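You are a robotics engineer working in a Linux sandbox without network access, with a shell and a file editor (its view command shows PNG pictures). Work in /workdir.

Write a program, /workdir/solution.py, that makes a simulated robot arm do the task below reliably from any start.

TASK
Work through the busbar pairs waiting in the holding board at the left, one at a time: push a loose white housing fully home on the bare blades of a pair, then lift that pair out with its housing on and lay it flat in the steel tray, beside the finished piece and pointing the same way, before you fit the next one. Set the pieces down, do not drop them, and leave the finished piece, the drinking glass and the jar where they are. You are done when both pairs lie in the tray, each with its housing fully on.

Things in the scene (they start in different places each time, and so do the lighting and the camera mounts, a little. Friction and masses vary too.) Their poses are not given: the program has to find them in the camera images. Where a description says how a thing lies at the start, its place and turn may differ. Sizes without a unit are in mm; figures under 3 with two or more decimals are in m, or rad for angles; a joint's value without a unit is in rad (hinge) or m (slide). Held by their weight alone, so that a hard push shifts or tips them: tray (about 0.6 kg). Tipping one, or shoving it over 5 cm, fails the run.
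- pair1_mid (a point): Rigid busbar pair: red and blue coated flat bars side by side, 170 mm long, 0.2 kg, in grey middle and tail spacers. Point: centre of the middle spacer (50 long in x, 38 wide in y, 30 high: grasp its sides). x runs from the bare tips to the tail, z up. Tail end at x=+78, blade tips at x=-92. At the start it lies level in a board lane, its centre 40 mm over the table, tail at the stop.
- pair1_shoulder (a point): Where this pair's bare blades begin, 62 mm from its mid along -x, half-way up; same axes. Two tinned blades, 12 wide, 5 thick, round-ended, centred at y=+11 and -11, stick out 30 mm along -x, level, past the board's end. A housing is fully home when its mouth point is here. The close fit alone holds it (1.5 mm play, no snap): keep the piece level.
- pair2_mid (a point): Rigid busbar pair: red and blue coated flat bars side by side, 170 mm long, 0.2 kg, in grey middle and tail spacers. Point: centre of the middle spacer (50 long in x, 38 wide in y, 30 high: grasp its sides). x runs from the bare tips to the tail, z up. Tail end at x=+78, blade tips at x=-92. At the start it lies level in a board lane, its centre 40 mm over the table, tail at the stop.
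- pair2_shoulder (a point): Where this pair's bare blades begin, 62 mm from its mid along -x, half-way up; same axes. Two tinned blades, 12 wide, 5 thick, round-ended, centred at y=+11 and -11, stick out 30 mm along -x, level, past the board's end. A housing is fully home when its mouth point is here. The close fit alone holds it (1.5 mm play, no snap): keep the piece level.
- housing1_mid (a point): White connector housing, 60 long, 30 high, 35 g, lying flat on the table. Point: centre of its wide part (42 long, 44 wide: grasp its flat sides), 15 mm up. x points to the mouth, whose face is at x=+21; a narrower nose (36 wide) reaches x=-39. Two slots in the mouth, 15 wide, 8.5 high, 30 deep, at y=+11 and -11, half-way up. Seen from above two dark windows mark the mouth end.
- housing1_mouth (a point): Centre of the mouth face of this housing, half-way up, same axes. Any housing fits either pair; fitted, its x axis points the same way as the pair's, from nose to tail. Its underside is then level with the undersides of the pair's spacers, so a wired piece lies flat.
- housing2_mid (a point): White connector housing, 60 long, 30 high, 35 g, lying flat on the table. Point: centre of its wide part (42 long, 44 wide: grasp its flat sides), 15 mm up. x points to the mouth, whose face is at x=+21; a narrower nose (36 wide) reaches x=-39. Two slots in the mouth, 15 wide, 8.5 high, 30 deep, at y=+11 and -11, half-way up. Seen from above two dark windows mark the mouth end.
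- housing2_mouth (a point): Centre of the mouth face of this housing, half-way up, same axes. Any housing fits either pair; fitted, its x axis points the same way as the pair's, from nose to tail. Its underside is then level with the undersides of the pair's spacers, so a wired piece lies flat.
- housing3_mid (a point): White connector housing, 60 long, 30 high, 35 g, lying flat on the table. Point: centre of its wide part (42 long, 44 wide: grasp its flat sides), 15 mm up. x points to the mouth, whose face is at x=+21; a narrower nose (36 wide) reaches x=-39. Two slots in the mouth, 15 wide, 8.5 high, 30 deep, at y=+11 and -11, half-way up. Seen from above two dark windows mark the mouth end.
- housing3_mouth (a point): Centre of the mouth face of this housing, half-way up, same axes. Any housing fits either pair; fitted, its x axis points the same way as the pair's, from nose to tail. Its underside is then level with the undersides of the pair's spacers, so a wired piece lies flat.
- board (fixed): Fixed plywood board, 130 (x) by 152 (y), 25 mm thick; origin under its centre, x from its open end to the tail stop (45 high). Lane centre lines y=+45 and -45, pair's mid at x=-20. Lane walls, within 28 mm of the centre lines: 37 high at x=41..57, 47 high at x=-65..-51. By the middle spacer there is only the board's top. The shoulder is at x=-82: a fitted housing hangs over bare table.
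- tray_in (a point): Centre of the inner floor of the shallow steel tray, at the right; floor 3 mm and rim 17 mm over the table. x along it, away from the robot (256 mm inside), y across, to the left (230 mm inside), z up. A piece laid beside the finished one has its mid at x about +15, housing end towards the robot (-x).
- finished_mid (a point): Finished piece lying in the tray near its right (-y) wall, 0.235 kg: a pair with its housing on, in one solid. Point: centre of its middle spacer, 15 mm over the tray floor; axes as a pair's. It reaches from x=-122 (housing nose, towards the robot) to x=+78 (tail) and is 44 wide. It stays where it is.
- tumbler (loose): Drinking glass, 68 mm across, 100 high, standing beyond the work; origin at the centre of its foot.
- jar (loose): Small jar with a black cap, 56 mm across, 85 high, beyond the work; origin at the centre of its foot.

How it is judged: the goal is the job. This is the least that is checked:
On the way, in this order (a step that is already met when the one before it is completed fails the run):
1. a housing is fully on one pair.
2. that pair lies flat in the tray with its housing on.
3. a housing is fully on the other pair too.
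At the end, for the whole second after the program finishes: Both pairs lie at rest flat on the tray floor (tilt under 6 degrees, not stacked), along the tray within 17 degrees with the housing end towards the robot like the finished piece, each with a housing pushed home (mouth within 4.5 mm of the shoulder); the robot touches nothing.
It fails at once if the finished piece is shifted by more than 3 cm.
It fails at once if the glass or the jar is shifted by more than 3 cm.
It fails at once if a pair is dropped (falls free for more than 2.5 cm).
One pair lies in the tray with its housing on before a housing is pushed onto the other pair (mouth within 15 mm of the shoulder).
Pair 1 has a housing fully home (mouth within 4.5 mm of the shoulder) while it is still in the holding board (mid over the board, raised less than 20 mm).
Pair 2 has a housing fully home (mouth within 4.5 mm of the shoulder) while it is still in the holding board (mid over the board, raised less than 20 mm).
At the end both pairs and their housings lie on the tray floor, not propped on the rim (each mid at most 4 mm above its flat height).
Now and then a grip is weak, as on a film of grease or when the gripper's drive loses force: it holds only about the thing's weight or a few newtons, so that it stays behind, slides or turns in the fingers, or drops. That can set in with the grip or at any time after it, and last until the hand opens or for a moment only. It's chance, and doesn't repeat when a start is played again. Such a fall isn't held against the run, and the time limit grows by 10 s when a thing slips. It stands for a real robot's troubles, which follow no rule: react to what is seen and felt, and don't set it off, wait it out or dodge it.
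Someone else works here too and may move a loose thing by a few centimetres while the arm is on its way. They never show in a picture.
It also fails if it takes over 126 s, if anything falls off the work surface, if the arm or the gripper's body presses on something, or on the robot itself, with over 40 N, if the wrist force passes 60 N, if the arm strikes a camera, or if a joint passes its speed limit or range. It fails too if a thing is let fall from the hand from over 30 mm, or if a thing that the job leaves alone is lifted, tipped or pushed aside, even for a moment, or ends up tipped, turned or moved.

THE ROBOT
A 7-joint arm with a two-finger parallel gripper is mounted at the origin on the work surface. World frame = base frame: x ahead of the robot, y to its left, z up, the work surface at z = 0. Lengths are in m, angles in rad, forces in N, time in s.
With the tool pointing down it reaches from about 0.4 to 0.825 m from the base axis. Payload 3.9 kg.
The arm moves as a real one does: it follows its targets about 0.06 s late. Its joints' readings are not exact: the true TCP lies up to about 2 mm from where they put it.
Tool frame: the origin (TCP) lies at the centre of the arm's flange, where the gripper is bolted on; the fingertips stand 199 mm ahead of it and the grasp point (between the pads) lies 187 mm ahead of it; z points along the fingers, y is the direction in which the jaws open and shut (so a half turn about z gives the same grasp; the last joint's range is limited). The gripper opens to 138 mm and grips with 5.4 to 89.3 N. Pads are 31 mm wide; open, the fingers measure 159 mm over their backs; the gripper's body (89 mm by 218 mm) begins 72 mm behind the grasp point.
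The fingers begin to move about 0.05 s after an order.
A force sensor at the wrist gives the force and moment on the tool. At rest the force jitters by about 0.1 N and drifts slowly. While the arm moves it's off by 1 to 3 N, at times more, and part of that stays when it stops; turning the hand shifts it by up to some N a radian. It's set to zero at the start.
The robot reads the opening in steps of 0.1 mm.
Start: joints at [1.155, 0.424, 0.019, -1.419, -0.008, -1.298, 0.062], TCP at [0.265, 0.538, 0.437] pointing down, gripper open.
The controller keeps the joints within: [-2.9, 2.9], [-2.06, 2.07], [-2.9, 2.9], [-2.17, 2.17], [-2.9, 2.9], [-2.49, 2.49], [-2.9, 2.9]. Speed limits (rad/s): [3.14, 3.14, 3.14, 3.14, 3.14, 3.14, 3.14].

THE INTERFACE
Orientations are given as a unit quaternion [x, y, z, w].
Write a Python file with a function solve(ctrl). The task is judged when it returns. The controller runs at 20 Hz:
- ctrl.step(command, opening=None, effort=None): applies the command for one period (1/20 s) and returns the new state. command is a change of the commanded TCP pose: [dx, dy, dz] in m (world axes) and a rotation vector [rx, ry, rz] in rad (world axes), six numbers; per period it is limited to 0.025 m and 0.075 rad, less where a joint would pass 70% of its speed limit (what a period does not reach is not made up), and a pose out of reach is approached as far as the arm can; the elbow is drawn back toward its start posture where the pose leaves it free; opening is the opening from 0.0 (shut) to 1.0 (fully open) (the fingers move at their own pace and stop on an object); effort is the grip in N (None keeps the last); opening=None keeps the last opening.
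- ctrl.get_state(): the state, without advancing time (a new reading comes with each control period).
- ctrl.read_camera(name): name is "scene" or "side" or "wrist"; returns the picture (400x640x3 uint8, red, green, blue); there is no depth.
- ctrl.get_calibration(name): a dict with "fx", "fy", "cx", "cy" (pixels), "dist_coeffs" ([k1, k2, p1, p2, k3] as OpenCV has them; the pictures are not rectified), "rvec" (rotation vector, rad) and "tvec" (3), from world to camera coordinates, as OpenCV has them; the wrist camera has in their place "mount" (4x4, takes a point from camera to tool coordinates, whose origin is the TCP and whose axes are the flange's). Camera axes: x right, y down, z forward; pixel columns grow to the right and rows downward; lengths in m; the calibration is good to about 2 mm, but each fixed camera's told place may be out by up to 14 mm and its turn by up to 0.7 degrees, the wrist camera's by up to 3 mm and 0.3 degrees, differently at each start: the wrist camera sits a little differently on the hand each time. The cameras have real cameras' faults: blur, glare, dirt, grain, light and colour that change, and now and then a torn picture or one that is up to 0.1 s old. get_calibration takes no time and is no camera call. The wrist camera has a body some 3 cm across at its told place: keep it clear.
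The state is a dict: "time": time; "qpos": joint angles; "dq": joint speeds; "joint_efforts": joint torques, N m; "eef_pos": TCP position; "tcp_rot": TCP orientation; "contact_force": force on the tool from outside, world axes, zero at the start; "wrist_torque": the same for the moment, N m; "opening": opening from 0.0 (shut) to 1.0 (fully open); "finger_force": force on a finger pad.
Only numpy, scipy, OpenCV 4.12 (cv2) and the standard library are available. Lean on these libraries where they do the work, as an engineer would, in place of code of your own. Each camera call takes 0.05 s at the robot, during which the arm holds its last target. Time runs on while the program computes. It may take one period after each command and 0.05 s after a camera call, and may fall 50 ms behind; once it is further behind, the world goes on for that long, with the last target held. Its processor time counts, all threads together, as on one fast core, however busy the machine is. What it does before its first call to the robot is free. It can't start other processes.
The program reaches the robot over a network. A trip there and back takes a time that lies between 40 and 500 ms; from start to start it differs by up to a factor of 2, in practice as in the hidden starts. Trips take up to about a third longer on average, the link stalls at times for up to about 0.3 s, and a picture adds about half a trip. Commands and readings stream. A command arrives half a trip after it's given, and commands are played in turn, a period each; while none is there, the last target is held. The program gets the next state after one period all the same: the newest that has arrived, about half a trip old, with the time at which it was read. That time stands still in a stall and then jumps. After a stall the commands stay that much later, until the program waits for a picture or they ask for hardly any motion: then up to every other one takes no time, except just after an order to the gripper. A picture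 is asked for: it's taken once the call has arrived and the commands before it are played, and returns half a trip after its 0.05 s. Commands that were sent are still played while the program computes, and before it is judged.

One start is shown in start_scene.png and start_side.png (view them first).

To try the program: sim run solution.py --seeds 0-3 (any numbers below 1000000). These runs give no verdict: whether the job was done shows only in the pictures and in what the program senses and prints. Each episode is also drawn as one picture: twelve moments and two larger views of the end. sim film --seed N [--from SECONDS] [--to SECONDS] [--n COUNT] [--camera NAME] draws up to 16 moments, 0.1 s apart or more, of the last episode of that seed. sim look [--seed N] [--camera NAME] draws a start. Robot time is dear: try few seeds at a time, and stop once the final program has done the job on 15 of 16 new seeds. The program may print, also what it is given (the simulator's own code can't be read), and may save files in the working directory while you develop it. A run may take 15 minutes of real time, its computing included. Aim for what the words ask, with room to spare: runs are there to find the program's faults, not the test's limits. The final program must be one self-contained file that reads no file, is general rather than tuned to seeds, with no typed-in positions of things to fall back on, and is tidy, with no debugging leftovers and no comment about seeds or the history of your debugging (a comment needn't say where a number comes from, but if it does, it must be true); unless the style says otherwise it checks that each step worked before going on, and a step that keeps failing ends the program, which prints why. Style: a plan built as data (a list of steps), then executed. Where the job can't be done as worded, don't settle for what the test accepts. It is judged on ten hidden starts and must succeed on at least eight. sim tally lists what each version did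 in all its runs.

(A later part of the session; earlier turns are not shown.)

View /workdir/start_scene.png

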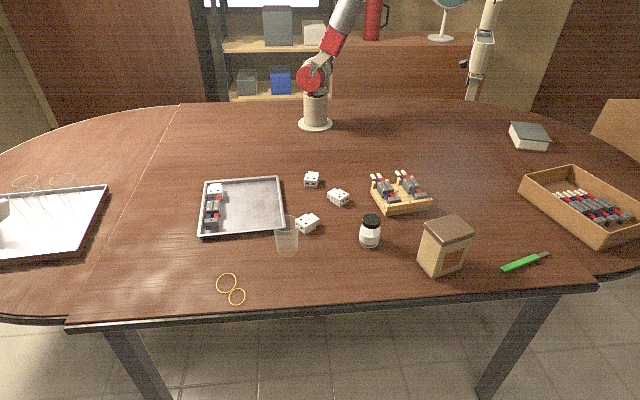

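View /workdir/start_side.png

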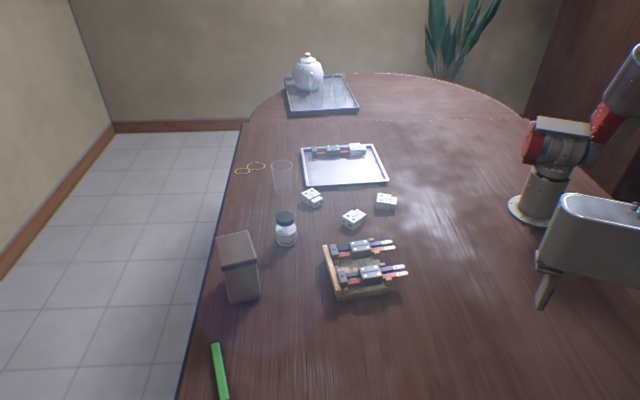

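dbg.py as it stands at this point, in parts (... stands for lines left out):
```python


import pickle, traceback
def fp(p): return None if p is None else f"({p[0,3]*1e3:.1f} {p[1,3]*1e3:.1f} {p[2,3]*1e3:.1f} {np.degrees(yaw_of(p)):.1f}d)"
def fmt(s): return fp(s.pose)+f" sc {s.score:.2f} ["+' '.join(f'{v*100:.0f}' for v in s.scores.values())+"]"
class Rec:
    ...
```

```bash
cd /workdir; python3 - <<'E'
s=open('part1.py').read()
def rep(a,b):
    global s
    assert a in s,a
    s=s.replace(a,b)
rep('''            if blur:
                # Bars look the same all along, so the place along x has false optima.
                frame = max((frame @ pose(shift * MM) for shift in range(-8, 9, 2)),
                            key=lambda trial: sum(self._observed(patch, points, trial) @ template
                                                  for patch, points, template in templates))
''','''            # Bars look the same all along, so the place along x has false optima.
            frame = max((frame @ pose(shift * MM) for shift in np.linspace(-7.5, 7.5, 11)),
                        key=lambda trial: sum(self._observed(patch, points, trial) @ template
                                              for patch, points, template in templates))
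''')
rep('''def rotvec(matrix):
    return Rotation.from_matrix(matrix[:3, :3]).as_rotvec()
''','''def tilt_of(frame):
    return np.arccos(min(frame[2, 2], 1.0))


def coordinates(frame):
    """The arguments of pose() that give this frame."""
    return np.r_[frame[:3, 3], Rotation.from_matrix(frame[:3, :3]).as_euler("ZYX")]
''')
rep('''], ("outline",), 56, 50)
''','''], ("outline",), 56, 50)
# For a housing whose place and direction are roughly known, whatever lies around it.
HOUSING_TOP = Model(HOUSING.patches[:1], ("windows",), 26, 50)
''')
rep("# `sketch` names the patches that the coarse search looks for; `reach` is their radius.","# `sketch` names the patches that the coarse search looks for, which lie within `reach` mm\n# of the thing's origin; `length` is the thing's own, in mm.")
rep('''    def _candidates(''','''    def refine_tilt(self, model, sighting):
        """The sighting with its height and tilt set free, if that matches clearly better."""
        tilts = [(0, 0)] if sighting.score > 0.8 else product((-0.17, 0, 0.17), (-0.25, 0, 0.25))
        best = max((self.refine(model, sighting.pose @ pose(pitch=pitch, roll=roll), ALL_COORDINATES)
                    for pitch, roll in tilts), key=lambda tilted: tilted.score)
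        differs = tilt_of(best.pose) > 0.08 or abs(best.pose[2, 3] - sighting.pose[2, 3]) > 8 * MM
        return best if differs and best.score > sighting.score + 0.02 else sighting

    def _candidates(''')
rep('''Sighting = namedtuple("Sighting", "pose score scores")
''','''Sighting = namedtuple("Sighting", "pose score scores")
ALL_COORDINATES = ("x", "y", "z", "yaw", "pitch", "roll")
''')
rep('''MM if name in "xyz" else''','''MM if name in ("x", "y", "z") else''')
open('part1.py','w').write(s)
E
cat > part2.py <<'E'


# ----------------------------------------------------------------------- arm

class Arm:
    """Moves the hand and takes pictures.

    The controller takes changes only, so their sum is kept in `sent`; `offset` is
    what the readings at rest differ from that sum by.
    """

    def __init__(self, ctrl):
        self.ctrl = ctrl
        calibration = ctrl.get_calibration("wrist")
        self.intrinsics = np.array([[calibration["fx"], 0, calibration["cx"]],
                                    [0, calibration["fy"], calibration["cy"]], [0, 0, 1]])
        self.mount = relative(TCP_TO_HAND, np.asarray(calibration["mount"]))
        self.state = ctrl.get_state()
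        self.sent = coordinates(level(self.hand))
        self.offset_samples = []
        self.offset = np.zeros(6)
        self.rest_force = self.force
        self.fingers = (1.0, None)

    @property
    def hand(self):
        """The hand's pose as last read."""
        tcp = np.eye(4)
        tcp[:3, :3] = Rotation.from_quat(self.state["tcp_rot"]).as_matrix()
        tcp[:3, 3] = self.state["eef_pos"]
        return tcp @ TCP_TO_HAND

    @property
    def target(self):
        """The pose that the hand has been sent to."""
        return pose(*(self.sent + self.offset))

    @property
    def opening(self):
        return self.state["opening"] * FULL_OPENING

    @property
    def force(self):
        return np.array(self.state["contact_force"])

    def holds(self, width):
        return abs(self.opening - width) < 2.5 * MM

    def is_empty(self):
        return self.opening < 20 * MM

    def grips_firmly(self):
        return self.state["finger_force"] > 0.7 * self.fingers[1]

    def set_fingers(self, opening, effort=None):
        self.fingers = (opening / FULL_OPENING, effort)

    def _step(self, sent):
        old, new = (pose(*point) @ np.linalg.inv(TCP_TO_HAND) for point in (self.sent, sent))
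        turn = Rotation.from_matrix(new[:3, :3] @ old[:3, :3].T).as_rotvec()
        self.sent = sent
        self.state = self.ctrl.step(np.r_[new[:3, 3] - old[:3, 3], turn], *self.fingers)

    def hold(self, seconds):
        for _ in range(round(seconds / PERIOD)):
            self._step(self.sent)

    def settle(self, tolerance=0.8 * MM, patience=1.7, stop=None):
        """Wait until the readings stay at the target; False if `stop` came true first."""
        near = 0
        for _ in range(round(patience / PERIOD)):
            self._step(self.sent)
            if stop and stop():
                return False
            near = near + 1 if np.linalg.norm((self.hand - self.target)[:3, 3]) < tolerance else 0
            if near == 3:
                break
        return True

    def _follow(self, path, stop):
        for point in path:
            self._step(point - self.offset)
            if stop and stop():
                return False
        return True

    def move(self, *waypoints, speed=0.38, acceleration=0.7, stop=None):
        """Go smoothly by the waypoints; False if `stop` came true on the way."""
        points = np.array([self.sent + self.offset] + [coordinates(frame) for frame in waypoints])
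        lengths = np.linalg.norm(np.diff(points, axis=0) * np.repeat([1, 0.35], 3), axis=1) + 1e-9
        along = np.r_[0, np.cumsum(lengths)]
        ramp = max(round(min(speed / acceleration, np.sqrt(along[-1] / acceleration)) / PERIOD), 2)
        count = max(int(np.ceil(along[-1] / speed / PERIOD)), ramp)
        progress = np.cumsum(np.convolve(np.ones(count) / count, np.ones(ramp) / ramp))
        path = np.column_stack([np.interp(progress * along[-1], along, axis) for axis in points.T])
        path = np.vstack([points[[0, 0]], path, points[[-1, -1]]])
        return self._follow(ndimage.uniform_filter1d(path, 5, axis=0, mode="nearest"), stop)

    def feed(self, legs, stop):
        """Go slowly through (pose, speed) legs without a halt, and wait for the readings of the end."""
        path = [self.sent + self.offset]
        for frame, speed in legs:
            end = coordinates(frame)
            count = max(round(np.linalg.norm((end - path[-1])[:3]) / speed / PERIOD), 1)
            path.extend(np.linspace(path[-1], end, count + 1)[1:])
        return self._follow(path[1:], stop) and self.settle(1.0 * MM, 0.8, stop)

    def guard(self, limit):
        """A stop condition: the wrist force is `limit` newtons off its value at the last picture.

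        The median of a few readings is used, as a jerk of the arm shows in one or two.
        """
        recent = deque(5 * [self.rest_force], maxlen=5)

        def exceeded():
            recent.append(self.force)
            return np.linalg.norm(np.median(recent, axis=0) - self.rest_force) > limit
        return exceeded

    def relax(self):
        """Take the target back to where the hand is, so that it stops pressing."""
        self._follow(np.linspace(self.sent + self.offset, coordinates(self.hand), 3)[1:], None)

    def look(self, pause=None):
        """Take a picture once the hand has settled or, if one is given, after a pause."""
        if pause is None:
            self.settle()
        else:
            self.hold(pause)
        image = self.ctrl.read_camera("wrist")
        self.state = self.ctrl.get_state()
        self.rest_force = self.force
        if pause is None:
            self.offset_samples.append((coordinates(self.hand) - self.sent)[:4])
            self.offset[:4] = np.median(self.offset_samples, axis=0)
        return View(image, self.hand, self.opening, self.intrinsics, self.mount)


# ------------------------------------------------------------------- the job

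# Viewpoints from which the camera covers the arm's reach.
OVERVIEWS = [pose(0.56, 0.0, 0.26), pose(0.50, 0.08, 0.28), pose(0.52, -0.10, 0.28)]
TRAVEL_Z = 75 * MM              # fingertips pass over the board and all that lies flat
CARRY_Z = 62 * MM               # so does the underside of a carried thing
# The fingertips stay this far over a thing's underside.  That keeps the gripper's body,
# 84 mm above them, higher than the drinking glass.
HOUSING_GRIP_Z = 18 * MM
PAIR_GRIP_Z = 15 * MM
HOUSING_GRIP_X = -2 * MM
PAIR_GRIP_X = -7 * MM           # near the wired piece's centre of mass, clear of the lane walls
HOUSING_EFFORT = 35.0
PAIR_EFFORT = 50.0
RUN_UP = 18 * MM                # lets the joints' friction work itself out before the blades enter
HEIGHT_TRIALS = np.array([0, 1.6, -1.6, 3.0, -3.0]) * MM    # for a housing that the blades block
GAP_LIMIT = 2.5 * MM
OFF_THE_STOP = pose(-4 * MM)    # a pair is put back this far from its lane's tail stop
TRAY_PLACES = [pose(15 * MM, -15 * MM, HALF_HEIGHT), pose(15 * MM, 57 * MM, HALF_HEIGHT)]


class Setback(Exception):
    """A step did not work; the plan goes on from the step named `resume`."""

    def __init__(self, reason, resume):
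        super().__init__(reason)
        self.resume = resume


class Piece:
    """What is known of one pair and of the housing meant for it."""

    def __init__(self, name, place):
        self.name = name
        self.place = place          # its goal, in the tray's frame
        self.lane = None            # the pair's pose in the board
        self.pair = None
        self.housing = None
        self.held = None            # pose, in the hand's frame, of the part being gripped
        self.lost = False
        self.times_blocked = 0

    @property
    def gap(self):
        """From the housing's mouth to the shoulder."""
        return HOME_X - relative(self.pair, self.housing)[0, 3]

    def is_seated(self):
        return self.housing is not None and self.gap < GAP_LIMIT

    def is_in_lane(self):
        return distance(self.pair, self.lane) < 12 * MM and tilt_of(self.pair) < 0.05


def clearance(points, frame, footprint):
    """Least distance from the points to a footprint."""
    x, y, _ = transform(np.linalg.inv(frame), points).T / MM
    x0, x1, y0, y1 = footprint
    return np.hypot(np.clip(x, x0, x1) - x, np.clip(y, y0, y1) - y).min() * MM


class Cell:
    """The robot, what it knows of the scene, and the steps of the job."""

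    def __init__(self, ctrl):
        self.arm = Arm(ctrl)
        self.pieces = [Piece(f"pair {number}", place) for number, place in enumerate(TRAY_PLACES, 1)]
        self.tray = None
        self.housings = []
        self.height_calibrated = False

    # ---- handling

    def travel(self, goal, height=TRAVEL_Z, **options):
        """Go up to `height`, across, and down to the goal."""
        start = self.arm.target
        return self.arm.move(level(start, max(start[2, 3], height)),
                             level(goal, max(goal[2, 3], height)), goal, **options)

    def release(self, width):
        self.arm.set_fingers(width + 14 * MM)
        self.arm.hold(0.4)

    def grip(self, hand, width, effort, resume):
        """Go down to `hand` and close on a thing of this width; returns a picture of it."""
        arm = self.arm
        arm.move(hand @ pose(z=26 * MM))
        guard = arm.guard(10)
        # The halt just under the thing's top lets the late force readings catch up.
        if not (arm.move(hand @ pose(z=8 * MM), speed=0.06, stop=guard)
                and arm.settle(1.2 * MM, 1.2, guard) and arm.move(hand, speed=0.04, stop=guard)):
            arm.relax()
            arm.move(hand @ pose(z=35 * MM))
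            raise Setback("a finger met something on the way down", resume)
        for _ in range(3):
            arm.set_fingers(0, effort)
            view = arm.look(0.5)
            if not arm.holds(width):
                opening = arm.opening
                self.release(max(width, opening) + 4 * MM)
                raise Setback(f"the fingers closed to {opening / MM:.0f} mm", resume)
            if arm.grips_firmly():
                return view
            print("         the grip feels weak; letting go to grip again")
            self.release(width)
        raise Setback("the grip stays weak", resume)

    def set_down(self, hand, width):
        """Lower the held thing until the hand is at `hand` or it bears on something, and let go."""
        arm = self.arm
        if not arm.feed([(pose(z=14 * MM) @ hand, 0.05), (pose(z=-1 * MM) @ hand, 0.025)], arm.guard(10)):
            arm.relax()
        self.release(width)

    # ---- housings

    def loose_housings(self, view, centre, radius, count):
        """The housings in view that are on the table and not part of a piece."""
        def loose(frame):
            in_tray = clearance(frame[None, :3, 3], self.tray, TRAY_FOOTPRINT) == 0
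            return not in_tray and all(distance(frame, piece.pair @ pose(HOME_X)) > 25 * MM
                                       for piece in self.pieces)
        sightings = view.search(HOUSING, level(centre, HALF_HEIGHT), radius, count=count, least=0.75)
        return [sighting.pose for sighting in sightings if loose(sighting.pose)]

    def finger_room(self, housing):
        """Free space beside fingers that just touch this housing."""
        fingers = transform(housing, np.array(list(product(
            np.linspace(-PAD_HALF_WIDTH, PAD_HALF_WIDTH, 5) + HOUSING_GRIP_X,
            np.array([-1, 1]) * (HOUSING_WIDTH / 2 + FINGER_THICKNESS), [0]))))
        obstacles = [(other, HOUSING_FOOTPRINT) for other in self.housings
                     if distance(other, housing) > 25 * MM]
        obstacles += [(piece.lane, LANE_FOOTPRINT) for piece in self.pieces] + [(self.tray, TRAY_FOOTPRINT)]
        return min(clearance(fingers, *obstacle) for obstacle in obstacles)

    @staticmethod
    def see_housing(view, expected, radius):
        """The pose of a housing that points as expected and lies within `radius`, or None."""
        found = view.search(HOUSING_TOP, expected, radius, 0.1, count=3, least=0.8)
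        return found[0].pose if found else None

    def see_held_housing(self, view, piece):
        """Where the housing is seen in the hand, or None; its height is taken from the grip."""
        seen = self.see_housing(view, view.hand @ piece.held, 8 * MM)
        return None if seen is None else relative(view.hand, seen)

    def put_housing_back(self, piece):
        """Lay a housing that has shifted in the fingers on the table, to be gripped afresh."""
        arm = self.arm
        if arm.is_empty():
            self.housings = []
            return
        away = level(piece.pair @ pose(HOME_X - BLADE_LENGTH - RUN_UP - 10 * MM), arm.target[2, 3])
        arm.move(away, speed=0.1)
        self.set_down(level(away, HOUSING_GRIP_Z + MM), max(arm.opening, HOUSING_WIDTH))
        self.housings.append(level(away, HALF_HEIGHT))

    @staticmethod
    def hand_for(piece, gap):
        """The hand pose that holds the housing in line with the blades, `gap` short of home."""
        lift = HEIGHT_TRIALS[piece.times_blocked % len(HEIGHT_TRIALS)]
        return level(piece.pair @ pose(HOME_X - gap, 0, lift) @ np.linalg.inv(piece.held))

    def see_blades(self, piece):
        """Measure the pair with the housing in the hand, and check that the housing has not shifted."""
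        for _ in range(2):
            view = self.arm.look()
            found = view.search(BARE_PAIR, level(piece.pair), 16 * MM, 0.08, count=1, least=0.75)
            held = self.see_held_housing(view, piece) if self.arm.holds(HOUSING_WIDTH) else None
            print("  blades", fmt(found[0]) if found else None, "held", fp(held), "err", fp(relative(self.arm.target, view.hand)), round(self.arm.state["finger_force"]))  #DBG
            if self.arm.is_empty() or (found and held is not None):
                break
        if held is None or distance(held, piece.held) > 1.5 * MM or not self.arm.grips_firmly():
            self.put_housing_back(piece)
            raise Setback("the housing is slipping or has slipped", "pick housing")
        if not found:
            raise Setback("the blades are not in sight", "line up")
        piece.pair = found[0].pose
        if not self.height_calibrated:
            self.calibrate_height(view, piece)

    def calibrate_height(self, view, piece):
        """The pair's apparent length tells by how much the camera's told height is out."""
        sighting = view.refine(BARE_PAIR, piece.pair, ("x", "y", "z", "yaw"), (0, 0))
        error = sighting.pose[2, 3] - piece.pair[2, 3]
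        print("  height error", round(error * 1e3, 1), fmt(sighting))  #DBG
        if sighting.score > 0.85 and abs(error) < 6 * MM:
            # The held housing's windows stay on the same ray from the camera.
            ray = self.arm.mount[:3, 3] - (piece.held @ pose(WINDOWS_X, 0, HALF_HEIGHT))[:3, 3]
            piece.held[0, 3] += error * ray[0] / ray[2]
            self.arm.mount = pose(z=-error) @ self.arm.mount
            piece.pair = pose(z=-error) @ sighting.pose
            self.height_calibrated = True

    # ---- pairs

    def see_piece(self, piece):
        """Look at a piece from above and update its poses; False if the pair is not there."""
        self.arm.set_fingers(SPACER_WIDTH + 26 * MM)
        self.travel(level(piece.pair @ pose(-60 * MM), piece.pair[2, 3] + 45 * MM), TRAVEL_Z - 12 * MM)
        view = self.arm.look()
        found = view.search(PAIR, level(piece.pair, self.resting_height(piece)), 30 * MM, 0.4,
                            count=2, least=0.3)
        if tilt_of(piece.pair) > 0:
            found.insert(1, view.refine(PAIR, piece.pair, ALL_COORDINATES))
        if not found:
            return False
        sighting = view.refine_tilt(PAIR, found[0])
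        sighting = max([sighting] + found[1:2], key=lambda s: s.score - 0.02 * (s is not sighting))
        print(f"  piece {fmt(sighting)}")  #DBG
        if sighting.score < 0.7:
            return False
        piece.pair = sighting.pose
        piece.housing = self.see_housing(view, piece.pair @ pose(HOME_X - 12 * MM), 18 * MM)
        print(f"  housing {fp(piece.housing)} gap {piece.gap*1e3 if piece.housing is not None else 0:.1f}")  #DBG
        return True

    def resting_height(self, piece):
        """The height of the pair's mid if it lies flat where it is."""
        middle = piece.pair[None, :3, 3]
        if any(clearance(middle, other.lane, LANE_FOOTPRINT) < 14 * MM for other in self.pieces):
            return BOARD_TOP + HALF_HEIGHT
        return HALF_HEIGHT + (TRAY_FLOOR if clearance(middle, self.tray, TRAY_FOOTPRINT) == 0 else 0)

    def search_dropped_pair(self, piece, attempt):
        self.arm.set_fingers(FULL_OPENING)
        self.travel(level(piece.pair @ pose(-0.05, 0.04 * attempt * (-1) ** attempt), 0.15))
        view = self.arm.look(0.4)
        others = [other.pair for other in self.pieces if other is not piece] + [self.tray @ FINISHED_PLACE]
        found = [sighting for sighting in view.search(PAIR, level(piece.pair, 25 * MM), 0.17, 1.5,
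                                                      count=10, least=0.3)
                 if all(distance(sighting.pose, other) > 30 * MM for other in others)]
        best = max((view.refine_tilt(PAIR, sighting) for sighting in found[:2]),
                   key=lambda sighting: sighting.score, default=None)
        print("  dropped", [fmt(f) for f in found], best and fmt(best))  #DBG
        if best is None or best.score < 0.65:
            raise Setback("the dropped pair is not in sight", "find piece")
        piece.pair = best.pose

    def pair_has_shifted(self, view, piece):
        """Measure the pair in the hand, and update `held` if it has slid or turned."""
        sighting = view.refine(PAIR, view.hand @ piece.held, ("x", "y", "z", "yaw", "pitch"), (3.0, 1.5, 0))
        held = relative(view.hand, sighting.pose)
        shift = relative(piece.held, held)
        print("  held pair", fmt(sighting), fp(shift), round(self.arm.state["finger_force"]), self.arm.force)  #DBG
        if np.linalg.norm(shift[:3, 3]) < 5 * MM and tilt_of(shift) < 0.1:
            return False
        if sighting.score > 0.75:
            piece.held = held if tilt_of(held) > 0.1 else level(held)
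        return True

    def carry_pair(self, piece, goal):
        """Bring the held pair over the goal; returns a picture from there."""
        arm = self.arm
        start = arm.target
        above = level(goal @ np.linalg.inv(piece.held), start[2, 3])
        # The crossing is made on the robot's side of both ends, away from the glass and the jar.
        near = min(start[0, 3], above[0, 3]) - 10 * MM
        route = [pose(near - end[0, 3]) @ end for end in (start, above)] if distance(start, above) > 0.1 else []
        if arm.move(*route, above, speed=0.17, acceleration=0.35, stop=arm.is_empty):
            view = arm.look()
            if not arm.is_empty():
                self.pair_has_shifted(view, piece)
                return view
        piece.pair, piece.lost = level(arm.hand, HALF_HEIGHT), True
        raise Setback("the pair has fallen out of the fingers", "find piece")

    def set_pair_down(self, piece, goal):
        hand = goal @ np.linalg.inv(piece.held)
        self.arm.move(pose(z=self.arm.target[2, 3] - hand[2, 3] - 3 * MM) @ hand, acceleration=0.35)
        self.set_down(hand, SPACER_WIDTH)
        piece.pair = goal

    def is_laid(self, piece):
        error = relative(self.tray @ piece.place, piece.pair)
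        return (np.all(abs(error[:3, 3]) < np.array([15, 14, 3]) * MM)
                and abs(yaw_of(error)) < np.radians(8) and tilt_of(error) < np.radians(4))

    # ---- steps

    def survey(self, attempt):
        """Find the tray on the right, the pairs on the left and the loose housings."""
        self.travel(OVERVIEWS[attempt % len(OVERVIEWS)])
        view = self.arm.look()
        below = pose(view.eye[0] - 0.05, view.eye[1])
        trays = view.search(TRAY, below @ pose(0, -0.25, TRAY_FLOOR), 0.2, 0.6, count=2, least=0.6)
        if not trays:
            raise Setback("the tray is not in sight", "survey")
        self.tray = trays[0].pose
        pairs = view.search(PAIR, below @ pose(0, 0.22, BOARD_TOP + HALF_HEIGHT), 0.2, 0.9, count=6, least=0.5)
        print("  tray", fmt(trays[0]), [fmt(p) for p in pairs])  #DBG
        lanes = [(right.pose, left.pose) for right, left in product(pairs, pairs)
                 if distance(right.pose @ pose(y=LANE_PITCH), left.pose) < 12 * MM]
        if not lanes:
            raise Setback("two pairs side by side are not in sight", "survey")
        for piece, lane in zip(self.pieces, lanes[0]):
            piece.pair = piece.lane = lane
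        self.housings = self.loose_housings(view, below, 0.24, 10)
        print("  housings", [fp(h) for h in self.housings])  #DBG

    def return_pair(self, piece, attempt):
        """Put a pair that has lost its housing back in its lane."""
        self.lift_piece(piece, attempt)
        self.carry_pair(piece, piece.lane @ OFF_THE_STOP)
        self.set_pair_down(piece, piece.lane @ OFF_THE_STOP)
        piece.lost = not self.see_piece(piece)
        if piece.lost or not piece.is_in_lane():
            raise Setback("the pair is not back in its lane", "find piece")

    def pick_housing(self, piece, attempt):
        arm = self.arm
        if not self.housings:
            arm.set_fingers(FULL_OPENING)
            self.travel(OVERVIEWS[attempt % len(OVERVIEWS)])
            view = arm.look(0.4)
            self.housings = self.loose_housings(view, pose(view.eye[0] - 0.05, view.eye[1] + 0.05), 0.28, 12)
            if not self.housings:
                raise Setback("no loose housing is in sight", "pick housing")
        # The housing nearest the blades is the one most likely to be in the way there.
        approach = piece.pair @ pose(HOME_X - BLADE_LENGTH)
        housing = min(self.housings, key=lambda frame: distance(frame, approach)
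                      + 30 * max(12 * MM - self.finger_room(frame), 0))
        for _ in range(3):
            arm.set_fingers(HOUSING_WIDTH + 2 * np.clip(0.6 * self.finger_room(housing), 5 * MM, 14 * MM))
            above = level(housing @ pose(HOUSING_GRIP_X), 60 * MM)
            self.travel(above, 60 * MM if distance(arm.target, above) < 50 * MM else TRAVEL_Z)
            seen = self.loose_housings(arm.look(), housing, 70 * MM, 3)
            self.housings = seen + [old for old in self.housings if distance(old, housing) > 60 * MM
                                    and all(distance(old, new) > 40 * MM for new in seen)]
            if not seen:
                raise Setback("the housing is no longer there", "pick housing")
            expected, housing = housing, min(seen, key=lambda frame: distance(frame, housing))
            print("  housing", fp(housing), "room", round(self.finger_room(housing) * 1e3))  #DBG
            if distance(housing, expected) < 10 * MM and abs(yaw_of(relative(expected, housing))) < 0.12:
                break
        hand = level(housing @ pose(HOUSING_GRIP_X), HOUSING_GRIP_Z)
        view = self.grip(hand, HOUSING_WIDTH, HOUSING_EFFORT, "pick housing")
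        piece.held = pose(-HOUSING_GRIP_X, 0, HALF_HEIGHT - view.hand[2, 3])
        held = self.see_held_housing(view, piece)
        print("  held", fp(held), "hand", fp(view.hand), arm.force)  #DBG
        if held is None or abs(held[0, 3] + HOUSING_GRIP_X) > 5 * MM or abs(yaw_of(held)) > 0.06:
            self.release(HOUSING_WIDTH + 6 * MM)
            raise Setback("the housing is not square between the pads", "pick housing")
        # The pads centre the housing, so whatever it seems to be off by is the camera's error.
        arm.mount = pose(y=-held[1, 3]) @ arm.mount
        piece.held[0, 3] = held[0, 3]
        self.housings = [other for other in self.housings if distance(other, housing) > 25 * MM]

    def line_up(self, piece, attempt):
        """Bring the housing in front of the blades."""
        arm = self.arm
        start = self.hand_for(piece, BLADE_LENGTH + RUN_UP)
        if distance(arm.target, start) > 15 * MM or arm.target[2, 3] < start[2, 3] - 10 * MM:
            height = HOUSING_GRIP_Z + CARRY_Z
            self.travel(level(start, height), height, stop=arm.is_empty)
            self.see_blades(piece)
        for _ in range(3):
            arm.move(self.hand_for(piece, BLADE_LENGTH + RUN_UP), speed=0.1)
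            self.see_blades(piece)
            error = relative(self.hand_for(piece, BLADE_LENGTH + RUN_UP), arm.target)
            if abs(error[1, 3]) < 1.2 * MM and abs(yaw_of(error)) < 0.012:
                if distance(piece.pair, piece.lane @ OFF_THE_STOP) > distance(piece.pair, piece.lane):
                    piece.lane = piece.pair
                return
        raise Setback("the housing does not come into line", "line up")

    def push_on(self, piece, attempt):
        """Push the housing over the blades, slowly where they enter and where it comes home."""
        arm = self.arm
        free_force = arm.rest_force
        legs = [(self.hand_for(piece, gap * MM), speed)
                for gap, speed in [(33, 0.025), (23, 0.012), (5, 0.03), (-2, 0.012)]]
        if not arm.feed(legs, arm.guard(10)):
            print("  guard", fp(relative(self.hand_for(piece, 0), arm.hand)), arm.force)  #DBG
            arm.relax()
        pressed = np.linalg.norm(arm.force - free_force) > 5
        view = arm.look(0.1)
        found = view.search(PAIR, level(piece.pair), 10 * MM, 0.05, count=1)
        piece.pair = found[0].pose if found else piece.pair
        piece.housing = self.see_housing(view, view.hand @ piece.held @ pose(-10 * MM), 18 * MM)
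        print("  pushed", fmt(found[0]) if found else None, "| gap", round(piece.gap * 1e3, 1) if piece.housing is not None else None, "held", fp(relative(view.hand, piece.housing)) if piece.housing is not None else None, arm.force, round(arm.state["finger_force"]))  #DBG
        if piece.housing is not None and piece.gap < BLADE_LENGTH / 2:
            self.release(HOUSING_WIDTH + 4 * MM)
            return
        arm.move(self.hand_for(piece, BLADE_LENGTH + RUN_UP), speed=0.06)
        piece.times_blocked += int(pressed)
        raise Setback("the housing did not go over the blades", "line up")

    def find_piece(self, piece, attempt):
        """See how the pair and its housing lie, searching around if the pair was dropped."""
        if piece.lost:
            self.search_dropped_pair(piece, attempt)
        piece.lost = not self.see_piece(piece)
        if piece.lost:
            raise Setback("the pair is not where it was", "find piece")
        if piece.housing is None or piece.gap > BLADE_LENGTH - 4 * MM:
            self.housings = []
            raise Setback("the housing is off the blades", "return pair")

    def seat_housing(self, piece, attempt):
        """Grip a housing that is part of the way on, and push it home."""
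        arm = self.arm
        gap = piece.gap
        hand = piece.pair @ pose(HOME_X - gap + HOUSING_GRIP_X, 0, HOUSING_GRIP_Z - HALF_HEIGHT)
        arm.set_fingers(HOUSING_WIDTH + 16 * MM)
        self.grip(hand, HOUSING_WIDTH, HOUSING_EFFORT, "find piece")
        # Raised within its play, the housing does not drag on what it lies on.
        legs = [(hand @ pose(z=1.5 * MM), 0.005), (hand @ pose(gap + 4 * MM, 0, 1.5 * MM), 0.015)]
        if not arm.feed(legs, arm.guard(14)):
            arm.relax()
        self.release(HOUSING_WIDTH + 4 * MM)
        if not self.see_piece(piece) or not piece.is_seated():
            raise Setback("the housing is still not home", "find piece")

    def lift_piece(self, piece, attempt):
        arm = self.arm
        hand = piece.pair @ pose(PAIR_GRIP_X, 0, PAIR_GRIP_Z - HALF_HEIGHT)
        view = self.grip(hand, SPACER_WIDTH, PAIR_EFFORT, "find piece")
        piece.pair = view.refine(PAIR, piece.pair).pose
        piece.held = level(relative(view.hand, piece.pair))
        print("  gripped", fp(piece.held), arm.force)  #DBG
        raised = max(PAIR_GRIP_Z + CARRY_Z, hand[2, 3] + 25 * MM)
        arm.move(level(view.hand, raised), speed=0.08, acceleration=0.25)
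        view = arm.look(0.3)
        if arm.is_empty():
            raise Setback("the pair has stayed behind", "find piece")
        if self.pair_has_shifted(view, piece) or not arm.grips_firmly():
            self.set_pair_down(piece, piece.lane @ OFF_THE_STOP if piece.is_in_lane() else piece.pair)
            raise Setback("the pair is slipping in the fingers", "find piece")

    def lay_piece(self, piece, attempt):
        """Carry the piece over its place in the tray and set it down."""
        view = self.carry_pair(piece, self.tray @ piece.place)
        trays = view.search(TRAY, self.tray, 45 * MM, 0.15, count=1, least=0.7)
        print("  tray", fmt(trays[0]) if trays else None, fp(self.tray))  #DBG
        if trays:
            self.tray = trays[0].pose
        self.set_pair_down(piece, self.tray @ piece.place)

    def check_piece(self, piece, attempt):
        piece.lost = not self.see_piece(piece)
        if piece.lost or piece.housing is None:
            raise Setback("the piece is not seen whole in the tray", "find piece")
        print("  in tray", fp(relative(self.tray, piece.pair)))  #DBG
        if not piece.is_seated():
            raise Setback("the housing has come loose", "seat housing")
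        if not self.is_laid(piece):
            raise Setback("the piece does not lie flat in its place", "lift piece")


# ------------------------------------------------------------------ the plan

# A step is left out when its `unless` is already true of its piece.
Step = namedtuple("Step", "name action piece unless", defaults=[None, None])
MAX_SETBACKS = 4


def build_plan(cell):
    plan = [Step("survey", cell.survey)]
    for piece in cell.pieces:
        plan += [
            Step("return pair", cell.return_pair, piece, unless=Piece.is_in_lane),
            Step("pick housing", cell.pick_housing, piece),
            Step("line up", cell.line_up, piece),
            Step("push on", cell.push_on, piece),
            Step("find piece", cell.find_piece, piece),
            Step("seat housing", cell.seat_housing, piece, unless=Piece.is_seated),
            Step("lift piece", cell.lift_piece, piece, unless=cell.is_laid),
            Step("lay piece", cell.lay_piece, piece, unless=cell.is_laid),
            Step("check piece", cell.check_piece, piece),
        ]
    return plan


def execute(plan, arm):
    setbacks = Counter()
    index = 0
    while index < len(plan):
        step = plan[index]
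        arguments = [step.piece] if step.piece else []
        label = f"{step.piece.name}: {step.name}" if step.piece else step.name
        try:
            if not (step.unless and step.unless(*arguments)):
                print(f"{arm.state['time']:5.1f} s  {label}")
                step.action(*arguments, setbacks[index])
            index += 1
        except Setback as setback:
            setbacks[index] += 1
            if setbacks[index] > MAX_SETBACKS:
                print(f"Giving up: '{label}' keeps failing: {setback}.")
                return
            print(f"         {setback}; going on from '{setback.resume}'")
            index = next(number for number, other in enumerate(plan)
                         if other.name == setback.resume and other.piece is step.piece)
    print(f"{arm.state['time']:5.1f} s  done: both pieces lie in the tray")


def solve(ctrl):
    cell = Cell(ctrl)
    execute(build_plan(cell), cell.arm)
E
python3 - <<'E'
s=open('/workdir/part1.py').read()
s=s.replace("WINDOWS = mirrored(8, 11,","WINDOWS = mirrored(WINDOWS_X / MM, 11,").replace("LANE_PITCH = 90 * MM","WINDOWS_X = 8 * MM              # in the housing's frame\nLANE_PITCH = 90 * MM")
open('/workdir/part1.py','w').write(s)
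s=open('/workdir/part2.py').read()
s=s.replace("TRAY_PLACES = [","FINISHED_PLACE = pose(15 * MM, -87 * MM, HALF_HEIGHT)\nTRAY_PLACES = [")
open('/workdir/part2.py','w').write(s)
s=open('/workdir/dbg.py').read()
s=s.replace("{np.degrees(yaw_of(p)):.1f}d)\"","{np.degrees(yaw_of(p)):.1f}d\"+(f\" p{np.degrees(coordinates(p)[4]):.1f} r{np.degrees(coordinates(p)[5]):.1f})\" if tilt_of(p)>.012 else ')')")
open('/workdir/dbg.py','w').write(s)
E
sh mk.sh; python3 tv4.py | tail -6; sim run dev.py --seeds 0,5,7,8 2>&1
```

```text
13 [578.4 226.   41.8] -4.7 sc 0.69 0.64 0.88 0.78 0.92 0.68 0.23
9 [570.3 228.4  40. ] -5.2 sc 0.94 0.95 0.95 0.98 0.95 0.85 0.99 -> [569.7 228.3  45.4] -5.4 sc 0.97 0.95 1.00 0.98 0.99 0.95 0.99 [-5.4 -7.3 -0.4]
12 [571.2 234.7  40. ] -4.5 sc 0.95 0.97 0.94 0.98 0.95 0.85 0.98 -> [570.8 234.6  45. ] -4.6 sc 0.98 0.97 0.99 0.98 0.99 0.97 0.98 [-4.6 -8.8 -0.6]
15 [567.5 230.5  40. ] -8.3 sc 0.52 0.86 0.86 0.89 0.95 -0.15 -0.31 -> [564.9 231.7  48. ] -8.1 sc 0.68 0.89 0.91 0.88 0.95 0.08 0.36 [ -8.1 -10.6  14.6]
17 [566.2 230.7  40. ] -8.5 sc 0.48 0.79 0.85 0.89 0.95 -0.28 -0.31 -> [572.9 230.3  50.1] -8.6 sc 0.63 0.77 0.93 0.90 0.96 0.02 0.21 [-8.6 -8.3 14.2]
6 [572. 223.  40.] -5.2 sc 0.98 0.97 0.96 0.98 0.99 0.98 0.97 -> [572.5 222.8  37.8] -5.3 sc 0.98 0.97 0.97 0.98 0.99 0.99 0.98 [-5.3  0.5 -0.4]
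seed 0: ran (84.33 s, 2.14 s of it while the program computed)
  peaks (forces smoothed over 0.04 s; joint_speed as a share of its limit): {'wrist_N': 9.41, 'joint_speed': 0.35}
  printed:
      0.0 s  survey
      tray (561.6 -300.2 3.0 7.9d) sc 0.86 [57 100 99 89] ['(555.0 223.3 40.0 -11.7d) sc 0.84 [72 66 91 89 94 94]', '(574.1 312.4 40.0 -13.6d) sc 0.73 [54 75 83 91 91 46]']
      housings ['(642.7 29.0 15.0 -10.1d)', '(634.3 -68.6 15.0 -33.0d)', '(482.2 -91.3 15.0 -31.8d)']
      4.9 s  pair 1: pick housing
      housing (642.3 29.5 15.0 -11.4d) room 31
      held (1.5 -1.3 -3.2 -1.0d) hand (640.5 30.0 18.2 -11.5d) [ 0.8  -0.7   3.27]
     12.4 s  pair 1: line up
      blades (552.5 221.4 40.0 -11.6d) sc 0.91 [82 94 99 89] held (1.6 0.0 -3.2 -0.8d) err (-0.2 -0.2 0.3 0.0d) 35
      height error 0.2 (552.5 221.4 40.2 -11.6d) sc 0.91 [82 94 99 89]
      blades (552.7 221.1 40.0 -11.6d) sc 0.92 [88 94 99 88] held (1.6 -0.0 -3.2 -0.7d) err (-0.1 -0.1 -0.3 0.0d) 35
     17.5 s  pair 1: push on
      pushed (553.7 221.4 40.0 -12.0d) sc 0.97 [94 96 97 99 99] | gap 0.4 held (1.6 -0.0 -3.2 -0.7d) [-4.55 -1.1   2.32] 35
     22.1 s  pair 1: find piece
      piece (553.9 221.8 40.0 -11.9d) sc 0.97 [93 96 98 97 98 98]
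      housing (472.3 237.7 40.0 -11.6d) gap 0.2
     24.8 s  pair 1: lift piece
      gripped (7.2 -0.1 -0.1 0.1d) [ 0.28 -0.87  0.91]
      held pair (553.8 222.5 77.7 -11.7d p1.0 r-0.0) sc 0.97 [97 97 96 98] (-0.0 0.1 0.9 0.0d p1.0 r-0.0) 50 [ 0.99 -0.94 -2.42]
     31.0 s  pair 1: lay piece
      held pair (579.0 -311.6 77.2 8.0d) sc 0.98 [98 100 98 96 98] (0.2 0.3 0.5 0.0d) 50 [ 0.99 -0.44 -2.46]
      tray (567.3 -301.7 3.0 7.6d) sc 0.92 [95 94 86] (561.6 -300.2 3.0 7.9d)
     40.1 s  pair 1: check piece
      piece (584.7 -314.8 18.0 7.6d) sc 0.98 [97 96 99 99 98 98]
      housing (501.5 -327.0 18.0 7.3d) gap 1.0
      in tray (15.5 -15.2 15.0 -0.1d)
     43.4 s  pair 2: pick housing
      housing (484.8 -90.9 15.0 -31.7d) room 62
      held (1.9 0.0 -3.0 0.1d) hand (483.2 -89.9 18.0 -31.7d) [ 0.62 -1.25  1.38]
     50.7 s  pair 2: line up
      blades (570.1 309.9 40.0 -11.7d) sc 0.92 [83 98 91 98 89] held (2.0 -0.1 -3.0 -0.1d) err (-0.0 0.0 -0.0 0.0d) 35
      blades (570.3 309.6 40.0 -11.7d) sc 0.89 [78 93 99 88] held (1.9 -0.1 -3.0 -0.2d) err (-0.5 -0.6 -0.4 0.0d) 35
     56.3 s  pair 2: push on
      pushed (571.1 310.1 40.0 -11.9d) sc 0.96 [94 97 94 98 99] | gap 0.3 held (1.9 -0.1 -3.0 -0.3d) [-4.23  0.51  1.42] 35
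     61.0 s  pair 2: find piece
      piece (571.2 310.4 40.0 -11.9d) sc 0.97 [94 97 96 97 99 98]
      housing (489.6 326.6 40.0 -11.3d) gap 0.2
     64.1 s  pair 2: lift piece
      gripped (6.7 -0.1 -0.0 0.3d) [ 0.99 -1.36  0.62]
      held pair (571.2 310.2 77.5 -11.7d p0.9 r-0.0) sc 0.97 [98 96 96 99] (-0.0 0.1 0.6 -0.1d p0.9 r-0.0) 50 [ 1.06 -0.63 -2.34]
     70.2 s  pair 2: lay piece
      held pair (574.5 -243.1 77.5 7.8d) sc 0.98 [98 99 98 98 99] (0.1 0.2 0.5 0.1d) 50 [ 0.73 -0.31 -2.05]
      tray (567.1 -300.1 3.0 8.0d) sc 0.91 [91 95 86] (567.3 -301.7 3.0 7.6d)
     79.7 s  pair 2: check piece
      piece (574.7 -241.7 18.0 7.9d) sc 0.97 [95 95 99 98 98 98]
      housing (491.6 -253.9 18.0 8.0d) gap 1.0
      in tray (15.6 56.8 15.0 -0.1d)
     82.6 s  done: both pieces lie in the tray
    rec 73905
seed 5: ran (91.31 s, 2.38 s of it while the program computed)
  peaks (forces smoothed over 0.04 s; joint_speed as a share of its limit): {'wrist_N': 36.68, 'joint_speed': 0.41}
  printed:
      0.0 s  survey
      tray (632.3 -198.0 3.0 5.6d) sc 0.90 [94 98 97 72] ['(573.0 227.3 40.0 -5.6d) sc 0.75 [59 75 83 91 82 58]', '(579.7 317.4 40.0 -6.5d) sc 0.70 [58 66 81 88 91 37]']
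      housings ['(687.8 5.5 15.0 -18.7d)', '(593.2 52.7 15.0 -8.5d)', '(446.4 33.0 15.0 51.1d)']
      5.0 s  pair 1: pick housing
      housing (446.3 33.3 15.0 51.4d) room 72
      held (1.9 -1.2 -3.0 0.0d) hand (445.7 31.9 18.0 51.4d) [0.87 0.23 1.58]
     12.8 s  pair 1: line up
      blades (568.6 226.7 40.0 -4.4d) sc 0.98 [98 96 99 99 98 97] held (1.9 -0.0 -3.0 -0.5d) err (0.0 0.0 0.0 -0.0d) 35
      height error -1.1 (568.8 226.7 38.9 -4.3d) sc 0.98 [98 96 98 99 99 98]
      blades (569.3 226.7 40.0 -4.1d) sc 0.98 [98 98 99 95] held (1.4 -0.0 -3.0 -0.7d) err (-0.3 0.0 -0.4 -0.0d) 35
     19.1 s  pair 1: push on
      pushed (571.0 227.7 40.0 -4.5d) sc 0.97 [96 96 99 98 96] | gap -0.3 held (1.4 0.0 -3.0 -0.8d) [-2.35 -0.33  1.25] 35
     23.9 s  pair 1: find piece
      piece (570.8 228.1 40.0 -4.5d) sc 0.98 [96 98 98 100 98 98]
      housing (488.5 233.1 40.0 -4.3d) gap -0.6
     26.8 s  pair 1: lift piece
      gripped (7.0 0.1 0.0 -0.1d) [ 0.15 -0.28  0.61]
      held pair (572.2 228.0 75.0 -4.4d) sc 0.98 [99 100 99 99 95 98] (1.4 -0.1 -1.9 0.1d) 50 [ 0.58 -0.44 -2.37]
     32.4 s  pair 1: lay piece
      held pair (650.7 -211.3 75.5 5.6d p-1.6 r0.0) sc 0.98 [99 99 98 99 93 97] (1.9 0.0 -1.4 0.0d p-1.5 r0.0) 50 [ 0.49 -0.3  -2.33]
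      tray (638.6 -196.8 3.0 6.3d) sc 0.84 [92 87 73] (632.3 -198.0 3.0 5.6d)
     41.1 s  pair 1: check piece
      piece (657.4 -210.0 18.0 6.4d) sc 0.96 [97 98 97 98 87 97]
      housing (574.8 -220.4 18.0 6.6d) gap 0.2
      in tray (17.2 -15.2 15.0 0.0d)
     44.4 s  pair 2: pick housing
      housing (592.6 54.0 15.0 -8.3d) room 48
      held (2.2 0.1 -3.0 -1.5d) hand (590.6 54.3 18.0 -8.3d) [ 0.33 -0.16 -0.12]
     51.4 s  pair 2: line up
      blades (574.1 316.7 40.0 -4.3d) sc 0.98 [97 96 98 99 99 97] held (3.1 -0.1 -3.0 -0.5d) err (-0.1 -0.0 0.0 0.0d) 35
      blades (574.5 316.8 40.0 -4.1d) sc 0.98 [98 99 99 96] held (3.1 -0.1 -3.0 -0.7d) err (-0.8 -0.7 -0.5 0.0d) 35
     57.3 s  pair 2: push on
      guard (-27.6 -0.1 -0.8 0.0d p0.7 r-0.3) [-13.9    0.96   7.65]
      pushed None | gap 27.3 held (3.1 -0.1 -3.0 -0.8d) [-3.33 -0.37 -0.33] 35
             the housing did not go over the blades; going on from 'line up'
     60.9 s  pair 2: line up
      blades (576.0 316.1 40.0 -3.5d) sc 0.98 [98 99 99 96] held (3.1 -0.1 -3.0 -0.7d) err (0.0 0.1 0.4 0.0d) 35
      blades (576.3 316.3 40.0 -3.5d) sc 0.98 [98 99 99 96] held (3.1 -0.1 -3.0 -0.7d) err (0.3 -0.0 0.4 -0.0d) 35
     65.3 s  pair 2: push on
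      pushed (575.4 317.0 40.0 -4.1d) sc 0.98 [97 98 99 100 96] | gap -1.0 held (3.1 -0.1 -3.0 -0.8d) [-5.67 -0.78  3.53] 35
     70.1 s  pair 2: find piece
      piece (575.6 317.5 40.0 -4.0d) sc 0.98 [97 99 99 99 98 98]
      housing (492.8 321.8 40.0 -3.8d) gap -0.2
     72.6 s  pair 2: lift piece
      gripped (6.5 0.0 -0.0 -0.2d) [ 0.21 -0.01  0.19]
      held pair (574.2 319.3 76.6 -4.1d p-0.9 r-0.0) sc 0.98 [100 99 96 98] (0.2 -0.0 -0.3 0.0d p-0.8 r-0.0) 50 [ 0.17 -0.21 -2.15]
     78.4 s  pair 2: lay piece
      held pair (647.7 -138.3 77.4 6.3d p-2.2 r0.0) sc 0.97 [99 99 93 98] (0.5 0.1 0.4 -0.0d p-2.1 r0.0) 50 [ 0.25 -0.13 -2.02]
      tray (637.6 -196.1 3.0 6.1d) sc 0.87 [93 96 72] (638.6 -196.8 3.0 6.3d)
     86.8 s  pair 2: check piece
      piece (648.0 -138.0 18.0 6.2d) sc 0.96 [98 98 97 99 91 97]
      housing (565.2 -148.6 18.0 6.4d) gap 0.5
      in tray (16.5 56.7 15.0 0.1d)
     89.5 s  done: both pieces lie in the tray
    rec 57057
seed 7: ran (76.98 s, 2.07 s of it while the program computed)
  peaks (forces smoothed over 0.04 s; joint_speed as a share of its limit): {'wrist_N': 7.61, 'joint_speed': 0.47}
  printed:
      0.0 s  survey
      tray (530.3 -333.7 3.0 -1.2d) sc 0.92 [93 96 92 87] ['(548.9 199.6 40.0 -6.1d) sc 0.87 [80 73 98 94 91 86]', '(557.3 289.3 40.0 -6.9d) sc 0.79 [61 82 85 92 90 63]']
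      housings ['(611.8 17.5 15.0 -16.7d)', '(501.2 24.3 15.0 13.9d)', '(683.6 100.6 15.0 6.6d)']
      4.7 s  pair 1: pick housing
      housing (501.9 23.3 15.0 14.3d) room 47
      held (2.3 0.3 -3.0 0.3d) hand (500.0 22.7 18.0 14.3d) [-0.02 -0.25 -0.31]
     10.8 s  pair 1: line up
      blades (547.0 198.2 40.0 -5.4d) sc 0.97 [96 97 99 97] held (2.2 -0.1 -3.0 -0.1d) err (0.4 -0.7 0.2 -0.1d) 35
      height error -0.3 (547.1 198.2 39.7 -5.4d) sc 0.97 [96 97 99 97]
      blades (547.4 197.6 40.0 -5.5d) sc 0.97 [98 95 99 98] held (2.2 -0.1 -3.0 0.3d) err (-0.0 0.0 -0.0 0.0d) 35
     15.4 s  pair 1: push on
      pushed (548.6 198.0 40.0 -5.9d) sc 0.99 [98 99 99 100 98] | gap 0.4 held (2.1 -0.1 -3.0 -0.1d) [-5.49 -0.55  2.49] 35
     19.9 s  pair 1: find piece
      piece (548.6 198.4 40.0 -5.7d) sc 0.99 [98 99 99 99 99 97]
      housing (465.5 205.5 40.0 -5.5d) gap 0.3
     22.3 s  pair 1: lift piece
      gripped (6.9 -0.1 0.1 0.3d) [-0.27 -0.66  0.65]
      held pair (547.9 198.4 78.0 -5.3d p2.2 r-0.0) sc 0.98 [100 99 97 99] (-0.4 0.0 1.2 0.0d p2.2 r-0.0) 50 [-0.11 -0.53 -2.49]
     27.3 s  pair 1: lay piece
      held pair (545.6 -349.4 77.3 -1.2d p1.2 r-0.0) sc 0.99 [100 99 98 98] (-0.2 0.1 0.8 0.0d p1.2 r-0.0) 50 [-0.11 -0.39 -2.34]
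      tray (536.1 -334.3 3.0 -1.1d) sc 0.87 [93 82 85] (530.3 -333.7 3.0 -1.2d)
     36.2 s  pair 1: check piece
      piece (551.0 -350.2 18.0 -1.1d) sc 0.99 [99 99 99 100 97 98]
      housing (466.7 -349.0 18.0 -0.5d) gap 1.3
      in tray (15.2 -15.7 15.0 -0.1d)
     39.4 s  pair 2: pick housing
      housing (683.4 103.0 15.0 6.8d) room 42
      held (0.5 -0.1 -3.0 0.7d) hand (682.0 103.1 18.0 6.8d) [ 0.18 -0.65  0.02]
     46.0 s  pair 2: line up
      blades (554.7 287.3 40.0 -5.8d) sc 0.97 [98 98 94 100 98 97] held (0.5 0.1 -3.0 0.5d) err (0.1 0.0 0.7 -0.0d) 35
      blades (554.9 287.7 40.0 -5.5d) sc 0.96 [97 93 99 97] held (0.5 0.1 -3.0 0.5d) err (-0.7 0.7 -0.3 0.1d) 35
     51.5 s  pair 2: push on
      pushed (556.3 287.9 40.0 -6.0d) sc 0.98 [98 99 97 99 98] | gap 0.5 held (0.5 0.0 -3.0 0.6d) [-4.43 -0.43  1.63] 35
     55.9 s  pair 2: find piece
      piece (556.4 288.0 40.0 -6.0d) sc 0.99 [98 99 98 99 99 99]
      housing (473.2 296.0 40.0 -5.2d) gap 0.5
     58.2 s  pair 2: lift piece
      gripped (7.2 -0.1 -0.1 0.1d) [-0.08 -0.55  0.45]
      held pair (556.3 288.3 77.7 -6.0d p1.8 r-0.0) sc 0.99 [100 100 97 99] (-0.2 0.1 1.0 -0.1d p1.8 r-0.0) 50 [ 0.2  -0.63 -2.94]
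     63.8 s  pair 2: lay piece
      held pair (552.9 -277.1 77.2 -1.1d p1.2 r-0.0) sc 0.99 [100 99 98 99] (-0.1 0.2 0.7 -0.1d p1.2 r-0.0) 50 [ 0.19 -0.82 -3.18]
      tray (535.0 -334.9 3.0 -0.9d) sc 0.82 [86 79 81] (536.1 -334.3 3.0 -1.1d)
     72.3 s  pair 2: check piece
      piece (551.1 -278.6 18.0 -0.9d) sc 0.99 [98 99 100 100 97 99]
      housing (466.6 -278.1 18.0 0.2d) gap 1.4
      in tray (15.3 56.6 15.0 -0.0d)
     75.3 s  done: both pieces lie in the tray
    rec 82221
seed 8: ran (83.87 s, 1.85 s of it while the program computed)
  peaks (forces smoothed over 0.04 s; joint_speed as a share of its limit): {'wrist_N': 9.09, 'joint_speed': 0.27}; upsets: ['housing1 was moved 16 mm at 6.4 s']
  printed:
      0.0 s  survey
      tray (524.2 -270.1 3.0 -2.8d) sc 0.91 [97 90 87] ['(616.2 182.6 40.0 10.0d) sc 0.87 [82 74 88 91 93 93]', '(601.0 271.9 40.0 9.8d) sc 0.79 [65 58 83 75 97 97]']
      housings ['(595.7 -37.2 15.0 -12.6d)', '(684.3 3.9 15.0 -33.6d)', '(500.1 -18.0 15.0 -11.6d)']
      5.0 s  pair 1: pick housing
      housing (501.2 -18.6 15.0 -11.3d) room 45
             the grip feels weak; letting go to grip again
      held (1.7 0.5 -3.0 -0.1d) hand (499.8 -18.3 18.0 -11.3d) [-0.19  1.23  4.74]
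     12.9 s  pair 1: line up
      blades (614.2 180.7 40.0 10.2d) sc 0.98 [98 99 99 97] held (1.6 0.0 -3.0 -0.4d) err (0.0 0.0 0.0 0.0d) 35
      height error 0.5 (614.1 180.7 40.5 10.2d) sc 0.98 [98 99 99 97]
      blades (614.3 180.7 40.0 10.1d) sc 0.98 [97 99 99 96] held (1.8 0.0 -3.0 -0.4d) err (-0.3 -0.1 -0.1 0.0d) 35
     17.7 s  pair 1: push on
      pushed (615.7 181.6 40.0 10.0d) sc 0.99 [98 98 99 100 99] | gap 0.1 held (1.9 0.0 -3.0 -0.5d) [-3.5  -0.29  0.35] 35
     22.4 s  pair 1: find piece
      piece (615.1 182.0 40.0 10.1d) sc 0.98 [98 99 99 100 98 96]
      housing (534.1 167.1 40.0 9.9d) gap -0.6
     25.0 s  pair 1: lift piece
      gripped (7.2 0.1 -0.1 0.1d) [-0.61  1.34  0.09]
      held pair (614.9 182.1 76.7 10.3d p1.2 r-0.0) sc 0.99 [100 99 98 99 98] (-0.3 -0.1 -0.0 0.1d p1.2 r-0.0) 50 [-0.25  0.74 -3.02]
     30.9 s  pair 1: lay piece
      held pair (539.1 -286.3 76.2 -2.7d p1.3 r0.0) sc 0.98 [99 100 100 99 92 99] (-0.1 -0.2 -0.1 0.1d p1.2 r0.0) 50 [-0.3   0.93 -2.84]
      tray (529.3 -271.3 3.0 -2.7d) sc 0.91 [96 91 86] (524.2 -270.1 3.0 -2.8d)
     39.4 s  pair 1: check piece
      piece (544.1 -288.3 18.0 -2.7d) sc 0.99 [99 99 100 100 99 98]
      housing (460.0 -284.1 18.0 -2.3d) gap 1.2
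      in tray (15.6 -16.3 15.0 0.0d)
     42.4 s  pair 2: pick housing
      housing (606.2 -23.6 15.0 -12.2d) room 13
      housing (606.0 -23.5 15.0 -12.6d) room 14
      held (2.2 0.0 -3.0 0.3d) hand (604.1 -22.8 18.0 -12.6d) [-0.08  0.89  0.44]
     52.0 s  pair 2: line up
      blades (597.5 269.2 40.0 10.0d) sc 0.98 [97 99 97 100 99 96] held (2.1 -0.0 -3.0 0.2d) err (0.0 0.0 0.0 0.0d) 35
      blades (597.6 269.4 40.0 10.2d) sc 0.97 [96 97 99 96] held (2.1 -0.0 -3.0 0.2d) err (-0.7 -0.3 -0.3 0.0d) 35
     58.2 s  pair 2: push on
      pushed (598.4 270.5 40.0 10.0d) sc 0.98 [97 98 97 100 98] | gap 0.2 held (2.1 -0.0 -3.0 0.1d) [-4.17 -1.2   0.23] 35
     62.8 s  pair 2: find piece
      piece (598.0 270.9 40.0 10.0d) sc 0.99 [98 99 98 100 99 98]
      housing (516.8 255.4 40.0 9.7d) gap -0.3
     65.5 s  pair 2: lift piece
      gripped (7.0 -0.0 -0.1 0.1d) [-0.41  0.36  0.55]
      held pair (597.7 270.7 76.8 10.3d p1.1 r-0.0) sc 0.99 [99 100 98 98 99] (-0.3 -0.1 -0.0 0.1d p1.1 r0.0) 50 [-0.08  0.44 -2.77]
     71.2 s  pair 2: lay piece
      held pair (548.1 -214.5 76.3 -2.6d p1.1 r0.0) sc 0.98 [99 100 98 96 99] (-0.2 -0.1 0.0 0.1d p1.1 r-0.0) 50 [-0.14  0.67 -2.62]
      tray (528.4 -271.0 3.0 -2.6d) sc 0.89 [94 85 87] (529.3 -271.3 3.0 -2.7d)
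     79.5 s  pair 2: check piece
      piece (546.4 -215.9 18.0 -2.6d) sc 0.99 [98 98 100 99 99 99]
      housing (462.8 -212.1 18.0 -2.9d) gap 0.7
      in tray (15.5 55.8 15.0 0.0d)
     82.2 s  done: both pieces lie in the tray
    rec 50911
seed 0 drawn, picture: /workdir/pics/film_15_0.png
seed 5 drawn, picture: /workdir/pics/film_15_5.png
seed 7 drawn, picture: /workdir/pics/film_15_7.png
seed 8 drawn, picture: /workdir/pics/film_15_8.png
4 run
[ WARN:0@1.405] global loadsave.cpp:1063 imwrite_ Unsupported depth image for selected encoder is fallbacked to CV_8U.
```

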